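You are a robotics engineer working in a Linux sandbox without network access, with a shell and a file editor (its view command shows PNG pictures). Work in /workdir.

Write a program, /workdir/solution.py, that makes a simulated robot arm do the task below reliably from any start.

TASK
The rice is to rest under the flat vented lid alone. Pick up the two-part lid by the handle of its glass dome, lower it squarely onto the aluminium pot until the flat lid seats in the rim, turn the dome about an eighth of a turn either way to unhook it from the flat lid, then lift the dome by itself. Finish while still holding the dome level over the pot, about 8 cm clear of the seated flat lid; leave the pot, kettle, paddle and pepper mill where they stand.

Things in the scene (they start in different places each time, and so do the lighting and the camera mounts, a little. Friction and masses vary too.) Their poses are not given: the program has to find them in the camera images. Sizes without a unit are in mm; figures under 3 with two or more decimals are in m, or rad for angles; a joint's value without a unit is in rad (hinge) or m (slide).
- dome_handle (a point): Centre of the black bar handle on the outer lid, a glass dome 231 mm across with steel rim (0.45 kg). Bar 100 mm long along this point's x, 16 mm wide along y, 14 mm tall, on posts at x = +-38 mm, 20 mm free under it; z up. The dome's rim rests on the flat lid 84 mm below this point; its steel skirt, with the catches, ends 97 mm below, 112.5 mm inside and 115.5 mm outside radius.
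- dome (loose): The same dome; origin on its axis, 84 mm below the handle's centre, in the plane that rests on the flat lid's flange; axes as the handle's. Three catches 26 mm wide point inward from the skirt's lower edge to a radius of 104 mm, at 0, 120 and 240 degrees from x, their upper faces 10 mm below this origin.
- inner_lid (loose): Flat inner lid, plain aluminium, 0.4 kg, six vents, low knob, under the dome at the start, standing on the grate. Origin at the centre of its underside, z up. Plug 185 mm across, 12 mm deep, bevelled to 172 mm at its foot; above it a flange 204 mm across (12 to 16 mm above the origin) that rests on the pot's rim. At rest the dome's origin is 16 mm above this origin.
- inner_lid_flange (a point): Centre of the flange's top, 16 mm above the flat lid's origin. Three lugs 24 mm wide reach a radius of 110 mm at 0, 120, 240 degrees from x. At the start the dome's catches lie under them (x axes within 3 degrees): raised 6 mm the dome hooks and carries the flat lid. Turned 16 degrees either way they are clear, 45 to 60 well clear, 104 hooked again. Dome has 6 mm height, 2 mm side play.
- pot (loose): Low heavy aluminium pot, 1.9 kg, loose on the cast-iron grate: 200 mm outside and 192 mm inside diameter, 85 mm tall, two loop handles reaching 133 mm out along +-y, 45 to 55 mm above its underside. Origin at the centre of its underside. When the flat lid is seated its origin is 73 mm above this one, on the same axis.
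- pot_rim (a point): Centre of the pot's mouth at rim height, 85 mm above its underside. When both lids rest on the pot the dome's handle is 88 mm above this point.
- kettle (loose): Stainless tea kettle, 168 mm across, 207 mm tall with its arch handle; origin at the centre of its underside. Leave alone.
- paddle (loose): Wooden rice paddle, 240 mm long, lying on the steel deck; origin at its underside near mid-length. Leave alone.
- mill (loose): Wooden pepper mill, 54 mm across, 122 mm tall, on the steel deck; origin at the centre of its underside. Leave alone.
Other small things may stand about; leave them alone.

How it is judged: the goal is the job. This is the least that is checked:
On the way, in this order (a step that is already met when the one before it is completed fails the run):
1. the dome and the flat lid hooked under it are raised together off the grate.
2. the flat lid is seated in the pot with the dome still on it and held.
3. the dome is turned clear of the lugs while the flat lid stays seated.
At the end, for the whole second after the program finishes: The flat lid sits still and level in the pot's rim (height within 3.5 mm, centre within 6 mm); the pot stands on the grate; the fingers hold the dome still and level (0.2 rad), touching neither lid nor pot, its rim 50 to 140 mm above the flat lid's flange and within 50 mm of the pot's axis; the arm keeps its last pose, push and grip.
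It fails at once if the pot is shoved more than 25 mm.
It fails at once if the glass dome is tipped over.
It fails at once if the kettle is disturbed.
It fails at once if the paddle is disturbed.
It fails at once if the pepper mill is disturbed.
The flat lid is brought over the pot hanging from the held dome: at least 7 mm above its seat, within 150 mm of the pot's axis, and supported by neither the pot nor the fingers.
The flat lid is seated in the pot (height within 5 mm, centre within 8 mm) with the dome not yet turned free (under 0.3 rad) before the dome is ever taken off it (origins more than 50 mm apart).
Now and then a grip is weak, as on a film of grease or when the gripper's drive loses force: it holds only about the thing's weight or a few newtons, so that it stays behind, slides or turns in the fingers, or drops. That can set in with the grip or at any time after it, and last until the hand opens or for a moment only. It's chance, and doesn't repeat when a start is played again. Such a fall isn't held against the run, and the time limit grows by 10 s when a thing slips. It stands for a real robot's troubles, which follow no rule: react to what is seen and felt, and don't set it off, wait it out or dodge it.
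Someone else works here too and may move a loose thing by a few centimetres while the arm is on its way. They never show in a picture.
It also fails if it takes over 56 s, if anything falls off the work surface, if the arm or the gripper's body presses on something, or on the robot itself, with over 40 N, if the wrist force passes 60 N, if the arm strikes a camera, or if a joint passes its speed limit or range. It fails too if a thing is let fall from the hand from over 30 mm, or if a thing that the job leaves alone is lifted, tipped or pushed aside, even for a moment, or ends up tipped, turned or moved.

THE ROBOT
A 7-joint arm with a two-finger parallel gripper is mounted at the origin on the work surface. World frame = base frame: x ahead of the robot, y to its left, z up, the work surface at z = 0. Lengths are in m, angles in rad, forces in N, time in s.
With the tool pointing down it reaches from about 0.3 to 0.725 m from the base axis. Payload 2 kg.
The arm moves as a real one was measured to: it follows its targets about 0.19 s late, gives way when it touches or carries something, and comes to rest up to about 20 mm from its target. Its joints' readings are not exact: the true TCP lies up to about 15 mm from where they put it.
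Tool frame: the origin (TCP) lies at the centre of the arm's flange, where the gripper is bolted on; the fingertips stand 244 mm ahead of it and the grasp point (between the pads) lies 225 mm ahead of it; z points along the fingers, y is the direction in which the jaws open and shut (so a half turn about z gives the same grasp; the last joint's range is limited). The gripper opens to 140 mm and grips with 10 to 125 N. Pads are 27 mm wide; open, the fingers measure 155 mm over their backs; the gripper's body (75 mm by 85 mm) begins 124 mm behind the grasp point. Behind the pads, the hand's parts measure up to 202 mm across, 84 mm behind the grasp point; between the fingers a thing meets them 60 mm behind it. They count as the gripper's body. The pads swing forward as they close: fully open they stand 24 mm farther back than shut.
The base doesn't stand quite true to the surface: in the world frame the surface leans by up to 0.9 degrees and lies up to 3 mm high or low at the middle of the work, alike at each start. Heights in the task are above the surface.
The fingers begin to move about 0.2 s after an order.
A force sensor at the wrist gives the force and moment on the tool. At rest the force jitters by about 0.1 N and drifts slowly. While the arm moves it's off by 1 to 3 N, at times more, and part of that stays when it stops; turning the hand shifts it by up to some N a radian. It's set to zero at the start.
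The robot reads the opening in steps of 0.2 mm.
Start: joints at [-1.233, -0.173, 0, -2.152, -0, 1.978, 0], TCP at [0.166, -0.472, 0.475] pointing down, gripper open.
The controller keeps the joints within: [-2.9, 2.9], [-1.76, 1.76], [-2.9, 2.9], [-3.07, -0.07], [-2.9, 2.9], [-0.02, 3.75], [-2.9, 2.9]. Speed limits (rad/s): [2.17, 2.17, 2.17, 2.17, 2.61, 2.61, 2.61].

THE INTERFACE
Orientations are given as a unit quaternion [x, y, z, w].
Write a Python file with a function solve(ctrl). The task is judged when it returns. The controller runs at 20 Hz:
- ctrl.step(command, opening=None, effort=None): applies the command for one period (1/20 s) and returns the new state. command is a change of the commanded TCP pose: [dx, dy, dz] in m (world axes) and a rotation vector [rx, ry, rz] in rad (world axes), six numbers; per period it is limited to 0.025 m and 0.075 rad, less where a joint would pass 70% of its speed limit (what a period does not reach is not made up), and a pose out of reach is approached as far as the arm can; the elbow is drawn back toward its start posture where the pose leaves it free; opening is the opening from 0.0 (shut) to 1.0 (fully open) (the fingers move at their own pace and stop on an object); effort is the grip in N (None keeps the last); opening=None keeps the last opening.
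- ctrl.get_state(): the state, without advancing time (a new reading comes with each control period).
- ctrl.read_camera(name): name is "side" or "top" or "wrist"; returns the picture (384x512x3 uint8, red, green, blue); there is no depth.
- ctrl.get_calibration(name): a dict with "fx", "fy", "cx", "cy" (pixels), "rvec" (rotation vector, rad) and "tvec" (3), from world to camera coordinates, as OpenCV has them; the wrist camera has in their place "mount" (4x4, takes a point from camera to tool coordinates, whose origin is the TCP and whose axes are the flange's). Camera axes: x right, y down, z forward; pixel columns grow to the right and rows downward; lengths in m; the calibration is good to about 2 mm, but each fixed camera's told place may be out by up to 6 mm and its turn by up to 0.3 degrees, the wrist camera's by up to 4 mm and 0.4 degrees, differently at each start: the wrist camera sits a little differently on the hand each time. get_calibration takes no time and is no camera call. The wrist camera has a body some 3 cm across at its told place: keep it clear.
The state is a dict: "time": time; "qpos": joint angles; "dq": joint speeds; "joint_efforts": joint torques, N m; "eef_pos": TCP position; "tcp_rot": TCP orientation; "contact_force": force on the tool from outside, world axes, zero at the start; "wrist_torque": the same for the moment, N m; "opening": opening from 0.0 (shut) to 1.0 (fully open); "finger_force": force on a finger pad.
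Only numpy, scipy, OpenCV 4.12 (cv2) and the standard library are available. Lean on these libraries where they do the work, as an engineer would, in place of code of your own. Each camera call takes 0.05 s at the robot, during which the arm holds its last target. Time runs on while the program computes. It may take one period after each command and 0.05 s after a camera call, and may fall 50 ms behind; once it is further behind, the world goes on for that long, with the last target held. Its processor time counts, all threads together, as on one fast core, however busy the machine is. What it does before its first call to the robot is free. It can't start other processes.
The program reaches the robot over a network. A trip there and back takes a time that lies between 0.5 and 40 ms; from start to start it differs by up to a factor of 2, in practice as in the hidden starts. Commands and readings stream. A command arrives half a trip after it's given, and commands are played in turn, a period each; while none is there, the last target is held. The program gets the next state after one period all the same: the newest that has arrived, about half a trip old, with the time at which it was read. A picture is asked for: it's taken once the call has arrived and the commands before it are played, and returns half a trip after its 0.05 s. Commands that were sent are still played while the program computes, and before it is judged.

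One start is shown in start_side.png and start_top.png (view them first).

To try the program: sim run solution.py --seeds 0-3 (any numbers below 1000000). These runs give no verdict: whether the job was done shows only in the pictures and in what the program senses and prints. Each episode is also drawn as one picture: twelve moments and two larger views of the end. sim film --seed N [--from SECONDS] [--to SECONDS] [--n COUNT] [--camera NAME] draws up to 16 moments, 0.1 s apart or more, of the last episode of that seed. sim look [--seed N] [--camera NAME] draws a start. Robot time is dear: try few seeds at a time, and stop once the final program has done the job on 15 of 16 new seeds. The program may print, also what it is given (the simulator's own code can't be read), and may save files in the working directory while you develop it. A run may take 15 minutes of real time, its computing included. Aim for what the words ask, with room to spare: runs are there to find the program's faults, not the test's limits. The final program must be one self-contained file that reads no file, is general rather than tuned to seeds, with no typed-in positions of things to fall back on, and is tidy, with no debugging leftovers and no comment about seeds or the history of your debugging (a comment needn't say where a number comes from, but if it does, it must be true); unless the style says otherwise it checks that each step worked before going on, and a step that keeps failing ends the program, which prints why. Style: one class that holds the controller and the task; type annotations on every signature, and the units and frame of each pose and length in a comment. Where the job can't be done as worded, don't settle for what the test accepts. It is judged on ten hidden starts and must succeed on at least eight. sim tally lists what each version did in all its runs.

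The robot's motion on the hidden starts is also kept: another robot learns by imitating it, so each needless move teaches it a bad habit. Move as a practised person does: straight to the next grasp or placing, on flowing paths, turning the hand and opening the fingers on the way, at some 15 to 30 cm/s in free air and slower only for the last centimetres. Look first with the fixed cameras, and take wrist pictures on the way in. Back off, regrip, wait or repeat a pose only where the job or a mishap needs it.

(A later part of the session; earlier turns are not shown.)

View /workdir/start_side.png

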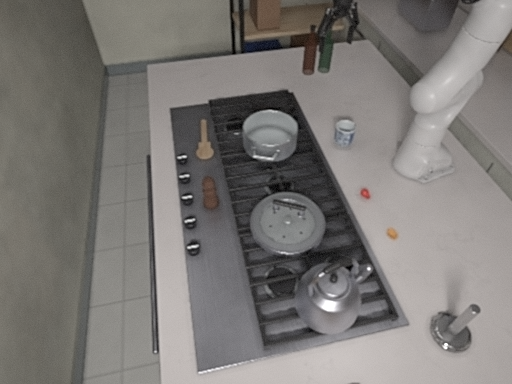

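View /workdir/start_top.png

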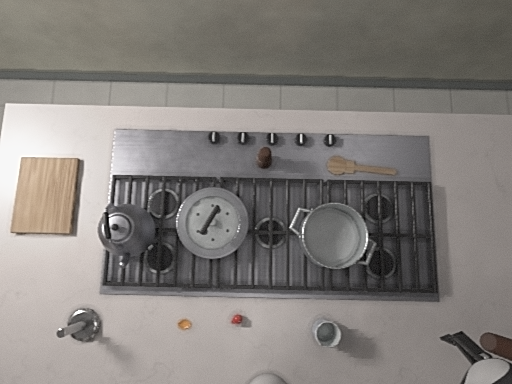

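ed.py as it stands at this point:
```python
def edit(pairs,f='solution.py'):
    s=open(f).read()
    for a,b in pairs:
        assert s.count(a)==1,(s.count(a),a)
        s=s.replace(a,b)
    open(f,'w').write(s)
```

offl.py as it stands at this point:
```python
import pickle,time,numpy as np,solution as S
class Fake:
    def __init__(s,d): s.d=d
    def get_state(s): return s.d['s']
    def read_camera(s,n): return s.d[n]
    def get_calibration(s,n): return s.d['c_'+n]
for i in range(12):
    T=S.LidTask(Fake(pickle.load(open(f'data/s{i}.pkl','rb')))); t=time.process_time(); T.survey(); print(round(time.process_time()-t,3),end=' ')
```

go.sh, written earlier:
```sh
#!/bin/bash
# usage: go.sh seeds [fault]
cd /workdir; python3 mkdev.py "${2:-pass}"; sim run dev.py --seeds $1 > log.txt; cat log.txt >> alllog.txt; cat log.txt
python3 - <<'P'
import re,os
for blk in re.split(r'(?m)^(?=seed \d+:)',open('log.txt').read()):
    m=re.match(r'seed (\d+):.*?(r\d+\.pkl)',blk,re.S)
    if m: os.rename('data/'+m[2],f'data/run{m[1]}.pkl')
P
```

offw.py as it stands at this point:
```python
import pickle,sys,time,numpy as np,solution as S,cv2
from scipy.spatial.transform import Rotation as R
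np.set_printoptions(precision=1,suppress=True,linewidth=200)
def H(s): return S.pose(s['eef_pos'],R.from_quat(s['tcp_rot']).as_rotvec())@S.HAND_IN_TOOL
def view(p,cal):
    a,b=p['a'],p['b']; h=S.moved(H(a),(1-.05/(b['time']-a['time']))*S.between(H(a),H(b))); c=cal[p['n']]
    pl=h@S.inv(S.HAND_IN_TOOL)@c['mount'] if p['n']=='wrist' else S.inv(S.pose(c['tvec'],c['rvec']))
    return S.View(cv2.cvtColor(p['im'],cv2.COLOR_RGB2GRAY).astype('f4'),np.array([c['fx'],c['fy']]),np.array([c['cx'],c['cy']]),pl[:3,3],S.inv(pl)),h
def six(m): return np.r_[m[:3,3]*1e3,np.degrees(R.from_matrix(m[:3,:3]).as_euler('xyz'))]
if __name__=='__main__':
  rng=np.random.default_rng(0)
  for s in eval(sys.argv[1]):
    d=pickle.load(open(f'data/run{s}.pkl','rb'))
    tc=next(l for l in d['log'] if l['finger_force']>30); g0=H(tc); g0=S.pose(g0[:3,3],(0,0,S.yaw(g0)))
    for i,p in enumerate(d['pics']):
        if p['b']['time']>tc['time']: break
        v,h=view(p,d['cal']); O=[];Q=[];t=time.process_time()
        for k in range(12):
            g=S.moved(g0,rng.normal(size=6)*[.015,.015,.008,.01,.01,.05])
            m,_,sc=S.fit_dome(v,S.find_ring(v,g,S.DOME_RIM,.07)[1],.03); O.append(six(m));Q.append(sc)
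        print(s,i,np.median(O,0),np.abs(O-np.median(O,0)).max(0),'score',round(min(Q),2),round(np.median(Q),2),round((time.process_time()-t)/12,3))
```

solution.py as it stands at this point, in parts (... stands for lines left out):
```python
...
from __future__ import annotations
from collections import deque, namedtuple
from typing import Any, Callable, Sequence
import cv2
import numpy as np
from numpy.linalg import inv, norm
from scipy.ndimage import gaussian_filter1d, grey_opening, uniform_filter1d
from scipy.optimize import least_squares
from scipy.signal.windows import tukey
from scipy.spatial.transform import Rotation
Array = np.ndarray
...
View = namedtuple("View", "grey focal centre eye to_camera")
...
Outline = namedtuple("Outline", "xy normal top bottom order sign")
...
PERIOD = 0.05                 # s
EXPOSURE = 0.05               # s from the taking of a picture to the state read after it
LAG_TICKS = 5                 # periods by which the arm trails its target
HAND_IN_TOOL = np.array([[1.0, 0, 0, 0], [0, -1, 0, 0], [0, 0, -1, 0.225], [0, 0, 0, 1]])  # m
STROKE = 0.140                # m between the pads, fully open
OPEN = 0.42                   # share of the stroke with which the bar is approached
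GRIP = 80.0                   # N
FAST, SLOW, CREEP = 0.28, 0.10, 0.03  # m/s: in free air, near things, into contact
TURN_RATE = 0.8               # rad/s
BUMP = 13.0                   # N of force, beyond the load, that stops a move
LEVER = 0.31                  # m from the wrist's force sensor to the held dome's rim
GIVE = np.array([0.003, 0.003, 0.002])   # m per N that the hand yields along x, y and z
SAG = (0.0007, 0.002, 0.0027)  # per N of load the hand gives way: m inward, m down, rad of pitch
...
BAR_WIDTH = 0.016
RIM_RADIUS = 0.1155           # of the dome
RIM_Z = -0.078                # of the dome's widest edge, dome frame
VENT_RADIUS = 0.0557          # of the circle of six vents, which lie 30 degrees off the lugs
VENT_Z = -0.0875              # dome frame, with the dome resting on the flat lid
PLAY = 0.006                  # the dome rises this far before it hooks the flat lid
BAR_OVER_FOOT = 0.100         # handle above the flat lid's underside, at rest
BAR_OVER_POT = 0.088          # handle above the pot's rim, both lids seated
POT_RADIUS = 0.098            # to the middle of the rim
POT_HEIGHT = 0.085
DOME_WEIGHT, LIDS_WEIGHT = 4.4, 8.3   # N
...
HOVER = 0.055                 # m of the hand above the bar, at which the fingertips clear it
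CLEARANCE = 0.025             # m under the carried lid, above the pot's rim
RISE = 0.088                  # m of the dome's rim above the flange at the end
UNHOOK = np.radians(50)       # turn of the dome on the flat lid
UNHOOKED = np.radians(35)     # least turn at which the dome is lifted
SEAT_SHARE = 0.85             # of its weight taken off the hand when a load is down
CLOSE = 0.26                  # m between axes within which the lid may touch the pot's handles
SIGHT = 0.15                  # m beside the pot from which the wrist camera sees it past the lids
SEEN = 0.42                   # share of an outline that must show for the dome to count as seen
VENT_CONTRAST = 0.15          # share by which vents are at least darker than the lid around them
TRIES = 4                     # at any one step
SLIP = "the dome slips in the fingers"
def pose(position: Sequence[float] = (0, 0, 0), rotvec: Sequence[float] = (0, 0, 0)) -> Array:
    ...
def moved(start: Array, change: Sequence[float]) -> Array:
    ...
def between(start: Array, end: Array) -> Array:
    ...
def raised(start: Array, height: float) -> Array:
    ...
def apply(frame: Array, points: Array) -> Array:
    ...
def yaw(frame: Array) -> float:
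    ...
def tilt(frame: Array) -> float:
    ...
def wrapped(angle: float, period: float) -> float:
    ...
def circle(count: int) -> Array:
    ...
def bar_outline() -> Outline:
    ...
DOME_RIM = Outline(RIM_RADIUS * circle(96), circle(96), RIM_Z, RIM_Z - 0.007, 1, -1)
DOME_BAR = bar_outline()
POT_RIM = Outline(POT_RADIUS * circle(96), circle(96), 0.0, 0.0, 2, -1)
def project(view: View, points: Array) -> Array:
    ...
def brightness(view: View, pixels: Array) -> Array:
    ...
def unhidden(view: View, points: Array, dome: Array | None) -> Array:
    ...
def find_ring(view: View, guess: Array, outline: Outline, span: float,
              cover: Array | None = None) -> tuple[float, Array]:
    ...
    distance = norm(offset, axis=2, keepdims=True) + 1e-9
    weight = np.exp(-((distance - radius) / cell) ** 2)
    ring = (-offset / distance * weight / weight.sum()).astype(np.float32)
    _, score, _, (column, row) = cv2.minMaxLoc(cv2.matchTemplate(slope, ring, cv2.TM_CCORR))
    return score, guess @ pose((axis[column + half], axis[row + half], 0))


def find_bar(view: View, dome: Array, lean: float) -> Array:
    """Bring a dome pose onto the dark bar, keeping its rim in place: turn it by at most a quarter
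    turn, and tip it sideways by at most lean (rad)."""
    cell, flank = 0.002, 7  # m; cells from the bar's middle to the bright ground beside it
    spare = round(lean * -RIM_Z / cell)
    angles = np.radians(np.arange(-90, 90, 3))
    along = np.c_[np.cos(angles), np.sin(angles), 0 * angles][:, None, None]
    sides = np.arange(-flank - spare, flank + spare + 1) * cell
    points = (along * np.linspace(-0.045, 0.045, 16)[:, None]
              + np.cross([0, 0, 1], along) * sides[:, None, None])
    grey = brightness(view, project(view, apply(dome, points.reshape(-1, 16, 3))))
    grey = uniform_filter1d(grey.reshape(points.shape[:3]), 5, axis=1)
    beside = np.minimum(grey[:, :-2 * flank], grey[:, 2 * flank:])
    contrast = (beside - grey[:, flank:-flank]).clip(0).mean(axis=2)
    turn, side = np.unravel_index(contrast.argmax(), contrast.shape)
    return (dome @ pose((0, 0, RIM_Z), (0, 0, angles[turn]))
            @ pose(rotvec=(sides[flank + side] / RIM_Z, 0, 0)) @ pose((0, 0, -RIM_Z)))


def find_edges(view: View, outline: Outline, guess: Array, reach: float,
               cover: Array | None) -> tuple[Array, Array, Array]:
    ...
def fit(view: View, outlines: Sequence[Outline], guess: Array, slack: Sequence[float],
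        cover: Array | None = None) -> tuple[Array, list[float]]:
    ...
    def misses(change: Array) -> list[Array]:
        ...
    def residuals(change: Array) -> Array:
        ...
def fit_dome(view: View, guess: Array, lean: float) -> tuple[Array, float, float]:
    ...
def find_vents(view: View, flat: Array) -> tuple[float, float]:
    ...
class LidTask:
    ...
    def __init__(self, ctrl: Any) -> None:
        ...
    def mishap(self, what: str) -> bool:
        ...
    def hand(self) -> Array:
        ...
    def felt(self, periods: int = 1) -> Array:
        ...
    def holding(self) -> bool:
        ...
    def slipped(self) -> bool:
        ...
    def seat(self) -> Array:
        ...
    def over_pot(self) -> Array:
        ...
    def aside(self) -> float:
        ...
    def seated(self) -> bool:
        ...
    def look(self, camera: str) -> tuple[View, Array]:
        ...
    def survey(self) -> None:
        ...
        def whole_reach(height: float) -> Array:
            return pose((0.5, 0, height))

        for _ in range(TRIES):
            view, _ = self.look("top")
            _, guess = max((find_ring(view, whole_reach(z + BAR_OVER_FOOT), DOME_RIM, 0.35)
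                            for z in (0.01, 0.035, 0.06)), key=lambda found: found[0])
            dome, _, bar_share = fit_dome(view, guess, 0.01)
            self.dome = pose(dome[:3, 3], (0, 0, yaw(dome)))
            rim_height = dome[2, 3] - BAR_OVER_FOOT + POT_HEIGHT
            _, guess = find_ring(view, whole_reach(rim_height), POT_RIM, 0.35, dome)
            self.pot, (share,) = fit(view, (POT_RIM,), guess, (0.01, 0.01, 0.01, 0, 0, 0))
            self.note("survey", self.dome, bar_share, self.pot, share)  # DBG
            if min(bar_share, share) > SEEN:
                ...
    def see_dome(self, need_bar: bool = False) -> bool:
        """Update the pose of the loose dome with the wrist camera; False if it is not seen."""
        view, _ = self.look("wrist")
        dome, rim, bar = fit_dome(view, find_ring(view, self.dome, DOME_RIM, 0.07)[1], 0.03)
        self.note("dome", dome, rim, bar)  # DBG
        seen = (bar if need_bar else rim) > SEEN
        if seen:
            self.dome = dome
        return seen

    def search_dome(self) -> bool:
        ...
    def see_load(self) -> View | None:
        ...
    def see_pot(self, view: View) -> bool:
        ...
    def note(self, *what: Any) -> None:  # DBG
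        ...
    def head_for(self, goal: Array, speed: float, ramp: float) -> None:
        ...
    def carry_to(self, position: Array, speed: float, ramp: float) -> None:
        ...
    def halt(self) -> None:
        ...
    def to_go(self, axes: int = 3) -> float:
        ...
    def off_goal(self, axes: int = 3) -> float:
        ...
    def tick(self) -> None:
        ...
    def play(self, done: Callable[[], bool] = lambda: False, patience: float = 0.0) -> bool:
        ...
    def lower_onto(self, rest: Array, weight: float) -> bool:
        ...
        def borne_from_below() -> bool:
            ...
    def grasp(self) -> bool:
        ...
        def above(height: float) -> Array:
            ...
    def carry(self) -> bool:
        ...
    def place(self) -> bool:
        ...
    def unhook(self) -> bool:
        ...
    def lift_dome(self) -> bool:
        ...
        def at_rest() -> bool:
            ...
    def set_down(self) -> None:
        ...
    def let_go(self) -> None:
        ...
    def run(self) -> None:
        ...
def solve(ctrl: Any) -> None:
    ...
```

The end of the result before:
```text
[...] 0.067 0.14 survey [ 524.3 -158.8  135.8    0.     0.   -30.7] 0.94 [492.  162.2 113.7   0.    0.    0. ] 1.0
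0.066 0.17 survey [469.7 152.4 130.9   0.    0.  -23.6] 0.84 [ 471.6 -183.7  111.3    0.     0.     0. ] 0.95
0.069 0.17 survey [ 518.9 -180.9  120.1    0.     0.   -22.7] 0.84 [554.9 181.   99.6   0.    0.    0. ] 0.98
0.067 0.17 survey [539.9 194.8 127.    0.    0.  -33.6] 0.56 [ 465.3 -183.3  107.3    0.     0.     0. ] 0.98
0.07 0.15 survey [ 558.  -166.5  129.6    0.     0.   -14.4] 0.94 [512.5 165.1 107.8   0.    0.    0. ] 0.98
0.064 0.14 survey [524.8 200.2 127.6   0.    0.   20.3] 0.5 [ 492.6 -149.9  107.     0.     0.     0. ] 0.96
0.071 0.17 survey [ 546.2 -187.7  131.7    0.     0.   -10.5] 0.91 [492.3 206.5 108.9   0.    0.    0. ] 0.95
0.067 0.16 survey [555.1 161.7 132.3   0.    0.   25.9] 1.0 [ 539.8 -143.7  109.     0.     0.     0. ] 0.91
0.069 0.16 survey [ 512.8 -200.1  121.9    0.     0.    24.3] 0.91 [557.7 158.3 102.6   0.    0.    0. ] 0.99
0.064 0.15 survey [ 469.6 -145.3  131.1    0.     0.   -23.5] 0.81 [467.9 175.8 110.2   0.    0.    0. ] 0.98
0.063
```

```bash
cd /workdir; python3 - <<'E'
from ed import edit
edit([
("""            _, guess = max((find_ring(view, whole_reach(z + BAR_OVER_FOOT), DOME_RIM, 0.35)
                            for z in (0.01, 0.035, 0.06)), key=lambda found: found[0])
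            dome, _, bar_share = fit_dome(view, guess, 0.01)
""","""            guess = find_dome(view, whole_reach(BAR_OVER_FOOT), (0.01, 0.035, 0.06), 0.35)
            dome, dome_share, _ = fit_dome(view, find_bar(view, guess, 0.03), 0.01)
"""),
("self.dome, bar_share, self.pot","self.dome, dome_share, self.pot"),
("min(bar_share, share) > SEEN","min(dome_share, share) > SEEN"),
("""        dome, rim, bar = fit_dome(view, find_ring(view, self.dome, DOME_RIM, 0.07)[1], 0.03)
""","""        dome, rim, bar = fit_dome(view, find_dome(view, self.dome, (-0.014, 0, 0.014), 0.07), 0.03)
"""),
("def find_bar(",'''def find_dome(view: View, guess: Array, rises: Sequence[float], span: float) -> Array:
    """The dome pose whose rim shows best within span (m) of a guess raised by any of rises (m)."""
    rings = [find_ring(view, raised(guess, rise), DOME_RIM, span) for rise in rises]
    return max(rings, key=lambda found: found[0])[1]


def find_bar('''),
])
E
sed -i 's/S.find_ring(v,g,S.DOME_RIM,.07)\[1\]/S.find_dome(v,g,(-.014,0,.014),.07)/' offw.py; python3 offw.py '[5]'; python3 offl.py | tail -4; ./go.sh 5-10 | grep -v "survey\|drawn"
```

```text
5 0 [539.7 194.3 126.7   1.9   0.1 -33.3] [0.3 0.3 0.1 0.3 0.2 0.4] score 0.59 0.59 0.024
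5 1 [552.4 191.5 134.7  -0.7  -1.1 -33. ] [0. 0. 0. 0. 0. 0.] score 0.97 0.97 0.025
5 2 [550.  190.7 134.6   0.   -1.2 -33.4] [1.5 1.9 0.7 0.4 1.2 5.8] score 0.0 0.58 0.029
5 3 [549.6 190.4 135.6   0.2  -0.8 -33.6] [0.1 0.  0.1 0.  0.1 0. ] score 0.91 0.94 0.026
5 4 [551.1 189.8 135.3   0.2  -1.  -33.3] [0.1 0.1 0.1 0.  0.1 0. ] score 0.81 0.81 0.025
5 5 [551.5 189.  136.2   0.3  -0.6 -32.9] [2.8 1.5 1.3 0.9 1.5 7.1] score 0.0 0.0 0.028
5 6 [550.9 191.3 134.3   0.2  -0.9 -33.1] [0.1 0.1 0.  0.  0.1 0. ] score 0.84 0.84 0.024
5 7 [549.3 192.7 137.1   0.1  -1.  -33.1] [0.1 0.1 0.1 0.  0.1 0.1] score 0.78 0.81 0.026
0.064 0.16 survey [555.1 161.7 132.3   0.    0.   25.9] 1.0 [ 539.8 -143.7  109.     0.     0.     0. ] 0.91
0.067 0.16 survey [ 512.5 -199.5  121.1    0.     0.    24.2] 0.98 [557.7 158.4 102.4   0.    0.    0. ] 0.99
0.064 0.15 survey [ 469.  -146.3  132.5    0.     0.   -22.5] 0.99 [467.9 175.8 110.4   0.    0.    0. ] 0.98
0.067 seed 5: ran (14.27 s, 0.07 s of it while the program computed)
  peaks (forces smoothed over 0.04 s; joint_speed as a share of its limit): {'wrist_N': 10.46, 'joint_speed': 0.33}
  printed:
    2.94 dome [552.4 191.5 134.7  -0.7  -1.1 -33. ] 0.75 0.97
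    3.48 dome [550.3 190.4 135.    0.   -1.  -33.2] 0.84 0.66
    4.22 dome [549.  192.7 136.3  -0.   -1.1 -32.9] 0.74 0.94
    5.08 closed 13.45 79.23 [-3.3  0.   5.1  0.   0.   0. ]
    5.72 in hand [-3.3  1.   6.   0.2 -0.5  0.1] [0.7, 0.69] [0.34, -0.02]
    7.17 in hand [-3.4  0.8  4.6  0.5 -0.9 -0.1] [0.59, 0.56] [0.31, 0.01]
    7.17 pot [ 466.8 -192.5  122.4   -0.1   -0.1    0. ] 0.34
    8.32 hanging [-0.27, -0.17, -9.09, -0.12, -0.1, 0.01] [ 463.1 -191.8  234.6    0.1    0.2  -34. ]
    9.82 in hand [-3.3  0.9  6.1  0.2 -1.1 -0.2] [0.69, 0.62] [0.32, 0.0]
    9.82 seat [ 470.1 -193.5  210.4   -0.7   -0.8  -33. ] [3.29, -0.97, 1.12]
    9.82 turned -0.32
    11.51 in hand [-3.2  1.1  4.9  0.3 -0.9 -0. ] [0.57, 0.5] [0.34, 0.21]
    11.51 turned 47.99
    12.95 in hand [-2.6  1.1  4.9  0.2 -0.4  0.1] [0.54, 0.56] [0.09, -0.07]
    12.95 end [ 471.4 -194.6  298.1   -1.    -0.5   17.6] [-0.68, -0.93, -4.28, -0.1, 0.05, 0.05] 0.33 0.09
    The flat lid is in the pot and the dome is held over it.
    r1799224594839794253.pkl
seed 6: ran (29.64 s, 0.12 s of it while the program computed)
  peaks (forces smoothed over 0.04 s; joint_speed as a share of its limit): {'wrist_N': 10.24, 'joint_speed': 0.28}
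  printed:
    1.97 dome [ 565.6 -178.5  139.8   -1.6   -0.2  -14.2] 0.69 0.47
    2.45 dome [ 565.1 -177.8  141.2   -1.1   -0.4  -15.6] 0.71 0.97
    3.18 dome [ 565.1 -174.7  142.1   -1.2   -0.8  -15.5] 0.72 0.97
    4.58 closed 12.31 81.07 [ 0.2  0.  -1.7  0.   0.   0. ]
    5.27 in hand [ 0.8  1.2 -2.1  0.3  0.   0.1] [0.55, 0.62] [0.37, 0.01]
    6.55 in hand [ 0.9  1.1 -3.1  0.1 -0.2 -0.1] [0.52, 0.59] [0.38, 0.02]
    6.55 pot [525.6 159.3 126.1  -0.    0.1  -0. ] 0.21
    7.78 in hand [ 0.8  1.2 -2.8  0.  -0.3  0.1] [0.54, 0.5] [0.37, 0.02]
    7.78 pot [525.  162.6 127.2   0.    0.    0. ] 0.15
    7.8 s: the pot is not to be seen.
    9.82 hanging [-0.08, 0.04, -7.85, -0.11, -0.17, -0.0] [ 566.6 -175.4  192.5   -0.5    0.7  -15.9]
    11.81 dome [ 566.1 -174.5  142.6   -1.1   -0.7  -15.3] 0.59 1.0
    11.89 dome [ 566.1 -174.6  142.6   -1.    -0.7  -15.3] 0.61 1.0
    12.34 closed 12.31 81.14 [-0.9  0.  -0.3  0.   0.   0. ]
    13.03 in hand [-0.3  1.3 -0.3 -0.6 -0.6  0.2] [0.62, 0.69] [0.37, 0.0]
    14.31 in hand [-0.1  1.2 -1.5 -0.2 -1.   0.2] [0.55, 0.56] [0.38, 0.02]
    14.31 pot [458.2 223.2 127.6   0.   -0.   -0. ] 0.11
    15.54 in hand [-0.   1.2 -2.4 -0.1 -1.   0.2] [0.53, 0.47] [0.38, 0.01]
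    15.54 pot [525.5 159.6 126.    0.    0.1   0. ] 0.19
    15.5 s: the pot is not to be seen.
    17.59 hanging [0.16, 0.4, -8.47, -0.08, -0.25, -0.01] [ 566.7 -174.9  193.2   -0.4    0.8  -15.1]
    19.68 dome [ 564.9 -174.7  142.7   -1.1   -0.8  -15.2] 0.65 1.0
    19.76 dome [ 564.9 -174.7  142.7   -1.    -0.8  -15.1] 0.61 0.97
    20.21 closed 12.54 80.98 [-3.8  0.   1.1  0.   0.   0. ]
    20.89 in hand [-3.1  1.2  0.9 -0.7 -1.1  0.2] [0.58, 0.62] [0.37, 0.0]
    22.17 in hand [-3.1  1.3  0.4 -0.3 -2.3  0.3] [0.54, 0.66] [0.39, -0.0]
    22.17 pot [527.2 152.6 124.6  -0.1   0.1  -0. ] 0.55
    23.57 hanging [-0.38, 0.02, -8.64, -0.08, -0.34, -0.0] [524.6 151.1 236.5  -0.2   0.4 -14.1]
    25.10 in hand [-3.2  1.3  0.6 -0.9 -3.   0.2] [0.51, 0.69] [0.36, 0.01]
    25.10 seat [531.5 156.6 215.8  -0.3  -0.6 -15. ] [4.24, 3.99, 0.62]
    25.10 turned -0.82
    26.83 in hand [-3.   1.3 -0.1 -0.2 -2.4  0.4] [0.75, 0.69] [0.42, 0.28]
    26.83 turned 43.95
    28.27 in hand [-3.1  1.4  0.4 -0.3 -2.2  0.4] [0.61, 0.69] [0.02, -0.36]
    28.27 end [533.  158.8 308.3   0.4  -1.2  33.7] [-0.72, -0.84, -4.15, -0.05, -0.14, -0.05] 0.42 0.03
    The flat lid is in the pot and the dome is held over it.
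    r1799224622493038910.pkl
seed 7: ran (16.24 s, 0.07 s of it while the program computed)
  peaks (forces smoothed over 0.04 s; joint_speed as a share of its limit): {'wrist_N': 9.31, 'joint_speed': 0.31}
  printed:
    2.92 dome [537.5 193.2 138.7  -0.2  -0.   20.3] 0.78 0.0
    3.45 dome [535.6 195.1 138.7  -0.6  -0.5  19.5] 0.78 0.91
    4.18 dome [534.1 197.1 138.8  -0.7  -1.   19.7] 0.64 0.88
    5.53 closed 12.54 80.29 [-0.4  0.  -1.4  0.   0.   0. ]
    6.22 in hand [-0.2 -1.  -0.   0.3 -0.2  0.1] [0.68, 0.66] [0.34, 0.01]
    7.50 in hand [-0.  -0.5 -1.5  0.2 -0.5  1.1] [0.79, 0.59] [0.36, -0.0]
    7.50 pot [ 498.  -156.9  127.3   -0.    -0.1    0. ] 0.49
    8.70 hanging [0.11, 0.03, -8.1, -0.05, -0.09, -0.0] [ 494.8 -155.4  235.4   -0.    -0.    19.9]
    10.13 in hand [-0.  -0.7 -1.   1.4  0.1  0.9] [0.65, 0.69] [0.36, -0.0]
    10.13 seat [ 502.9 -161.3  217.     0.5    0.7   20.6] [4.93, -4.33, 5.17]
    10.13 turned -0.08
    11.82 in hand [-0.1 -0.9 -1.3  0.6 -0.3  0.5] [0.52, 0.47] [0.38, 0.04]
    11.82 turned -2.69
    13.55 in hand [ 0.  -1.  -1.1  0.3 -0.5  0.3] [0.67, 0.62] [0.37, 0.24]
    13.55 turned 46.67
    14.93 in hand [-0.1 -0.9 -1.1  0.3 -0.5  0.4] [0.62, 0.62] [0.03, 0.07]
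    14.93 end [ 496.3 -155.8  297.4   -1.5   -0.5   26.1] [-0.24, -0.14, -3.54, 0.03, 0.04, -0.0] 0.34 0.02
    The flat lid is in the pot and the dome is held over it.
    r1799224599189488015.pkl
seed 8: ran (13.37 s, 0.07 s of it while the program computed)
  peaks (forces smoothed over 0.04 s; joint_speed as a share of its limit): {'wrist_N': 8.9, 'joint_speed': 0.29}
  printed:
    1.89 dome [ 555.3 -196.   138.7   -0.6   -0.2  -11.7] 0.69 0.53
    2.43 dome [ 553.4 -196.   139.    -0.9   -0.4  -12. ] 0.83 0.91
    3.17 dome [ 553.3 -193.8  139.    -0.9   -0.6  -11.8] 0.7 0.91
    4.08 closed 13.22 79.03 [-4.2  0.   4.6  0.   0.   0. ]
    4.77 in hand [-3.4 -0.9  5.1 -0.2 -0.2 -0. ] [0.62, 0.44] [0.4, -0.01]
    6.27 in hand [-3.5 -0.9  2.1  0.1 -0.7  0. ] [0.62, 0.56] [0.39, -0.02]
    6.27 pot [506.8 202.8 123.9   0.   -0.   -0. ] 0.58
    7.57 hanging [0.07, -0.02, -7.16, -0.07, -0.27, 0.0] [504.  200.3 233.5  -0.2   0.8 -11.8]
    8.92 in hand [-4.4 -1.   2.6  0.  -1.6 -0.1] [0.6, 0.69] [0.38, 0.0]
    8.92 seat [509.8 203.7 214.2  -0.2  -0.8 -11.8] [3.0, 0.92, 2.2]
    8.92 turned 0.39
    10.61 in hand [-4.3 -1.   1.5  0.2 -1.1 -0. ] [0.67, 0.56] [0.36, 0.26]
    10.61 turned 44.18
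    12.05 in hand [-4.1 -1.2  1.3  0.3 -1.1 -0.2] [0.68, 0.69] [0.02, -0.42]
    12.05 end [514.9 207.4 309.4  -0.9  -1.   35.7] [1.25, 1.07, -3.01, 0.06, -0.08, 0.01] 0.37 0.03
    The flat lid is in the pot and the dome is held over it.
    r1799224597852298822.pkl
seed 9: ran (14.52 s, 0.06 s of it while the program computed)
  peaks (forces smoothed over 0.04 s; joint_speed as a share of its limit): {'wrist_N': 10.74, 'joint_speed': 0.3}
  printed:
    2.87 dome [560.5 154.9 137.5  -0.    0.   26.1] 0.67 0.0
    3.35 dome [557.7 154.4 138.2  -1.1   0.2  25. ] 0.78 0.94
    4.08 dome [556.3 155.8 139.2  -0.9  -0.2  25. ] 0.7 0.88
    5.48 closed 12.54 80.6 [ 0.4  0.  -1.5  0.   0.   0. ]
    6.17 in hand [ 0.9  2.  -0.6  0.4 -0.4  0.2] [0.59, 0.62] [0.28, 0.04]
    7.31 in hand [ 1.3  1.8 -1.7  0.2 -0.6  0.2] [0.61, 0.62] [0.3, 0.04]
    7.31 pot [ 535.6 -156.5  128.    -0.    -0.2    0. ] 0.49
    8.81 hanging [-0.05, 0.58, -9.15, -0.0, -0.14, -0.01] [ 534.1 -153.2  233.9   -0.1    0.5   24.8]
    10.19 in hand [ 1.5  1.9 -1.5 -0.6  0.2  0.1] [0.56, 0.66] [0.29, 0.04]
    10.19 seat [ 538.1 -156.1  212.5   -1.     0.6   25.1] [2.49, 0.48, 0.34]
    10.19 turned -2.18
    11.82 in hand [ 1.1  1.8 -1.1  0.1 -0.5  0.1] [0.6, 0.56] [0.27, -0.24]
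    11.82 turned -46.2
    13.21 in hand [ 1.2  2.1 -1.2  0.1 -0.4  0.3] [0.61, 0.66] [0.01, -0.2]
    13.21 end [ 531.5 -157.2  301.7    0.3   -1.5  -20.5] [0.6, -0.46, -4.22, -0.02, 0.1, 0.01] 0.27 0.01
    The flat lid is in the pot and the dome is held over it.
    r1799224621914674338.pkl
seed 10: ran (42.99 s, 0.13 s of it while the program computed)
  peaks (forces smoothed over 0.04 s; joint_speed as a share of its limit): {'wrist_N': 9.64, 'joint_speed': 0.21}
  printed:
    2.17 dome [ 518.6 -218.4  135.2   -0.1   -0.    24.3] 0.66 0.0
    2.71 dome [ 519.2 -214.7  135.2   -1.     0.5   22.8] 0.79 0.94
    3.50 dome [ 519.9 -211.1  135.6   -1.2    0.2   22.7] 0.68 0.91
    4.35 closed 13.45 79.22 [-3.7  0.   4.1  0.   0.   0. ]
    5.03 in hand [-3.5 -2.8  5.5 -0.8 -0.  -0. ] [0.59, 0.62] [0.34, 0.0]
    6.42 in hand [-3.6 -2.8  4.  -0.1 -1.   0.2] [0.68, 0.62] [0.38, -0.02]
    6.42 pot [554.3 162.7 120.3   0.    0.    0. ] 0.09
    7.66 in hand [-3.7 -3.   4.2 -0.1 -1.1  0. ] [0.72, 0.53] [0.33, -0.02]
    7.66 pot [559.1 162.  120.2   0.    0.    0. ] 0.12
    7.7 s: the pot is not to be seen.
    9.81 hanging [-0.24, 0.41, -8.04, -0.0, -0.26, -0.01] [ 522.9 -212.8  187.1    0.     0.7   22.5]
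    11.85 dome [ 524.4 -217.6  137.    -1.2    0.    22. ] 0.59 0.91
    12.08 dome [ 524.6 -217.6  136.7   -1.1   -0.    21.9] 0.64 0.88
    12.98 closed 13.22 79.09 [-0.   0.   3.2  0.   0.   0. ]
    13.68 in hand [ 0.3 -2.7  4.1 -0.3 -0.5  0.1] [0.56, 0.69] [0.33, 0.0]
    15.11 in hand [ 0.6 -2.9  2.4  0.  -0.6  0.1] [0.74, 0.59] [0.35, -0.01]
    15.11 pot [549.4 163.  120.5  -0.    0.   -0. ] 0.1
    16.35 in hand [ 0.5 -2.8  2.6 -0.1 -0.6  0.2] [0.73, 0.59] [0.37, -0.02]
    16.35 pot [559.3 163.  120.2  -0.    0.   -0. ] 0.15
    16.4 s: the pot is not to be seen.
    18.50 hanging [0.1, -0.11, -8.11, -0.09, -0.2, 0.0] [ 522.9 -212.6  187.     0.2    0.7   22.2]
    20.53 dome [ 520.4 -211.1  136.5   -1.2   -0.1   22.1] 0.64 1.0
    20.62 dome [ 520.4 -211.2  136.5   -1.1   -0.1   22. ] 0.66 0.97
    21.52 closed 13.22 79.02 [-2.3  0.   2.   0.   0.   0. ]
    22.21 in hand [-1.9 -2.8  2.2 -0.2 -0.   0.1] [0.64, 0.62] [0.34, -0.0]
    23.60 in hand [-1.9 -2.9  1.3 -0.  -0.6  0.2] [0.62, 0.5] [0.36, -0.01]
    23.60 pot [549.6 163.  120.2   0.    0.    0. ] 0.1
    24.83 in hand [-1.9 -2.9  1.3 -0.1 -0.5  0.2] [0.71, 0.53] [0.35, -0.01]
    24.83 pot [559.1 162.2 120.7   0.   -0.   -0. ] 0.16
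    24.8 s: the pot is not to be seen.
    26.98 hanging [0.2, -0.02, -8.06, -0.07, -0.22, -0.0] [ 522.9 -212.6  186.8    0.1    0.7   22.3]
    28.98 dome [ 520.7 -211.2  136.2   -1.1    0.1   22.1] 0.62 0.88
    29.06 dome [ 520.5 -211.2  136.5   -1.1   -0.    22.2] 0.66 0.94
    29.86 closed 13.22 78.82 [-2.6  0.   3.   0.   0.   0. ]
    30.55 in hand [-2.4 -2.8  3.1 -0.3 -0.3 -0. ] [0.65, 0.62] [0.34, -0.01]
    31.93 in hand [-2.4 -2.9  2.  -0.  -1.   0.1] [0.7, 0.47] [0.33, 0.01]
    31.93 pot [550.2 163.4 120.   -0.    0.   -0. ] 0.08
    33.17 in hand [-2.6 -2.9  2.3 -0.1 -1.1  0.2] [0.67, 0.53] [0.32, -0.0]
    33.17 pot [558.9 160.7 120.7   0.   -0.   -0. ] 0.09
    33.2 s: the pot is not to be seen.
    35.33 hanging [0.2, -0.14, -7.66, -0.06, -0.26, -0.0] [ 522.8 -212.4  187.2    0.1    0.7   22.5]
    37.36 dome [ 520.9 -211.   136.5   -1.2    0.    22.4] 0.64 0.91
    37.45 dome [ 520.9 -211.1  136.4   -1.1   -0.    22.4] 0.67 0.81
    38.30 closed 13.22 78.94 [-2.8  0.   1.8  0.   0.   0. ]
    38.98 in hand [-2.7 -2.7  2.  -0.2 -0.4  0.1] [0.69, 0.66] [0.33, -0.02]
    40.38 in hand [-1.7 -2.8  1.   0.  -0.4  0.2] [0.72, 0.59] [0.33, -0.01]
    40.38 pot [542.1 162.4 121.    0.   -0.   -0. ] 0.17
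    41.61 in hand [-2.  -2.9  1.3 -0.  -0.7  0.1] [0.67, 0.5] [0.32, 0.0]
    41.61 pot [559.8 162.7 120.2  -0.    0.   -0. ] 0.14
    41.6 s: the pot is not to be seen.
    Giving up: time and again the pot is not to be seen
    r1799224672346648687.pkl
6 run
```

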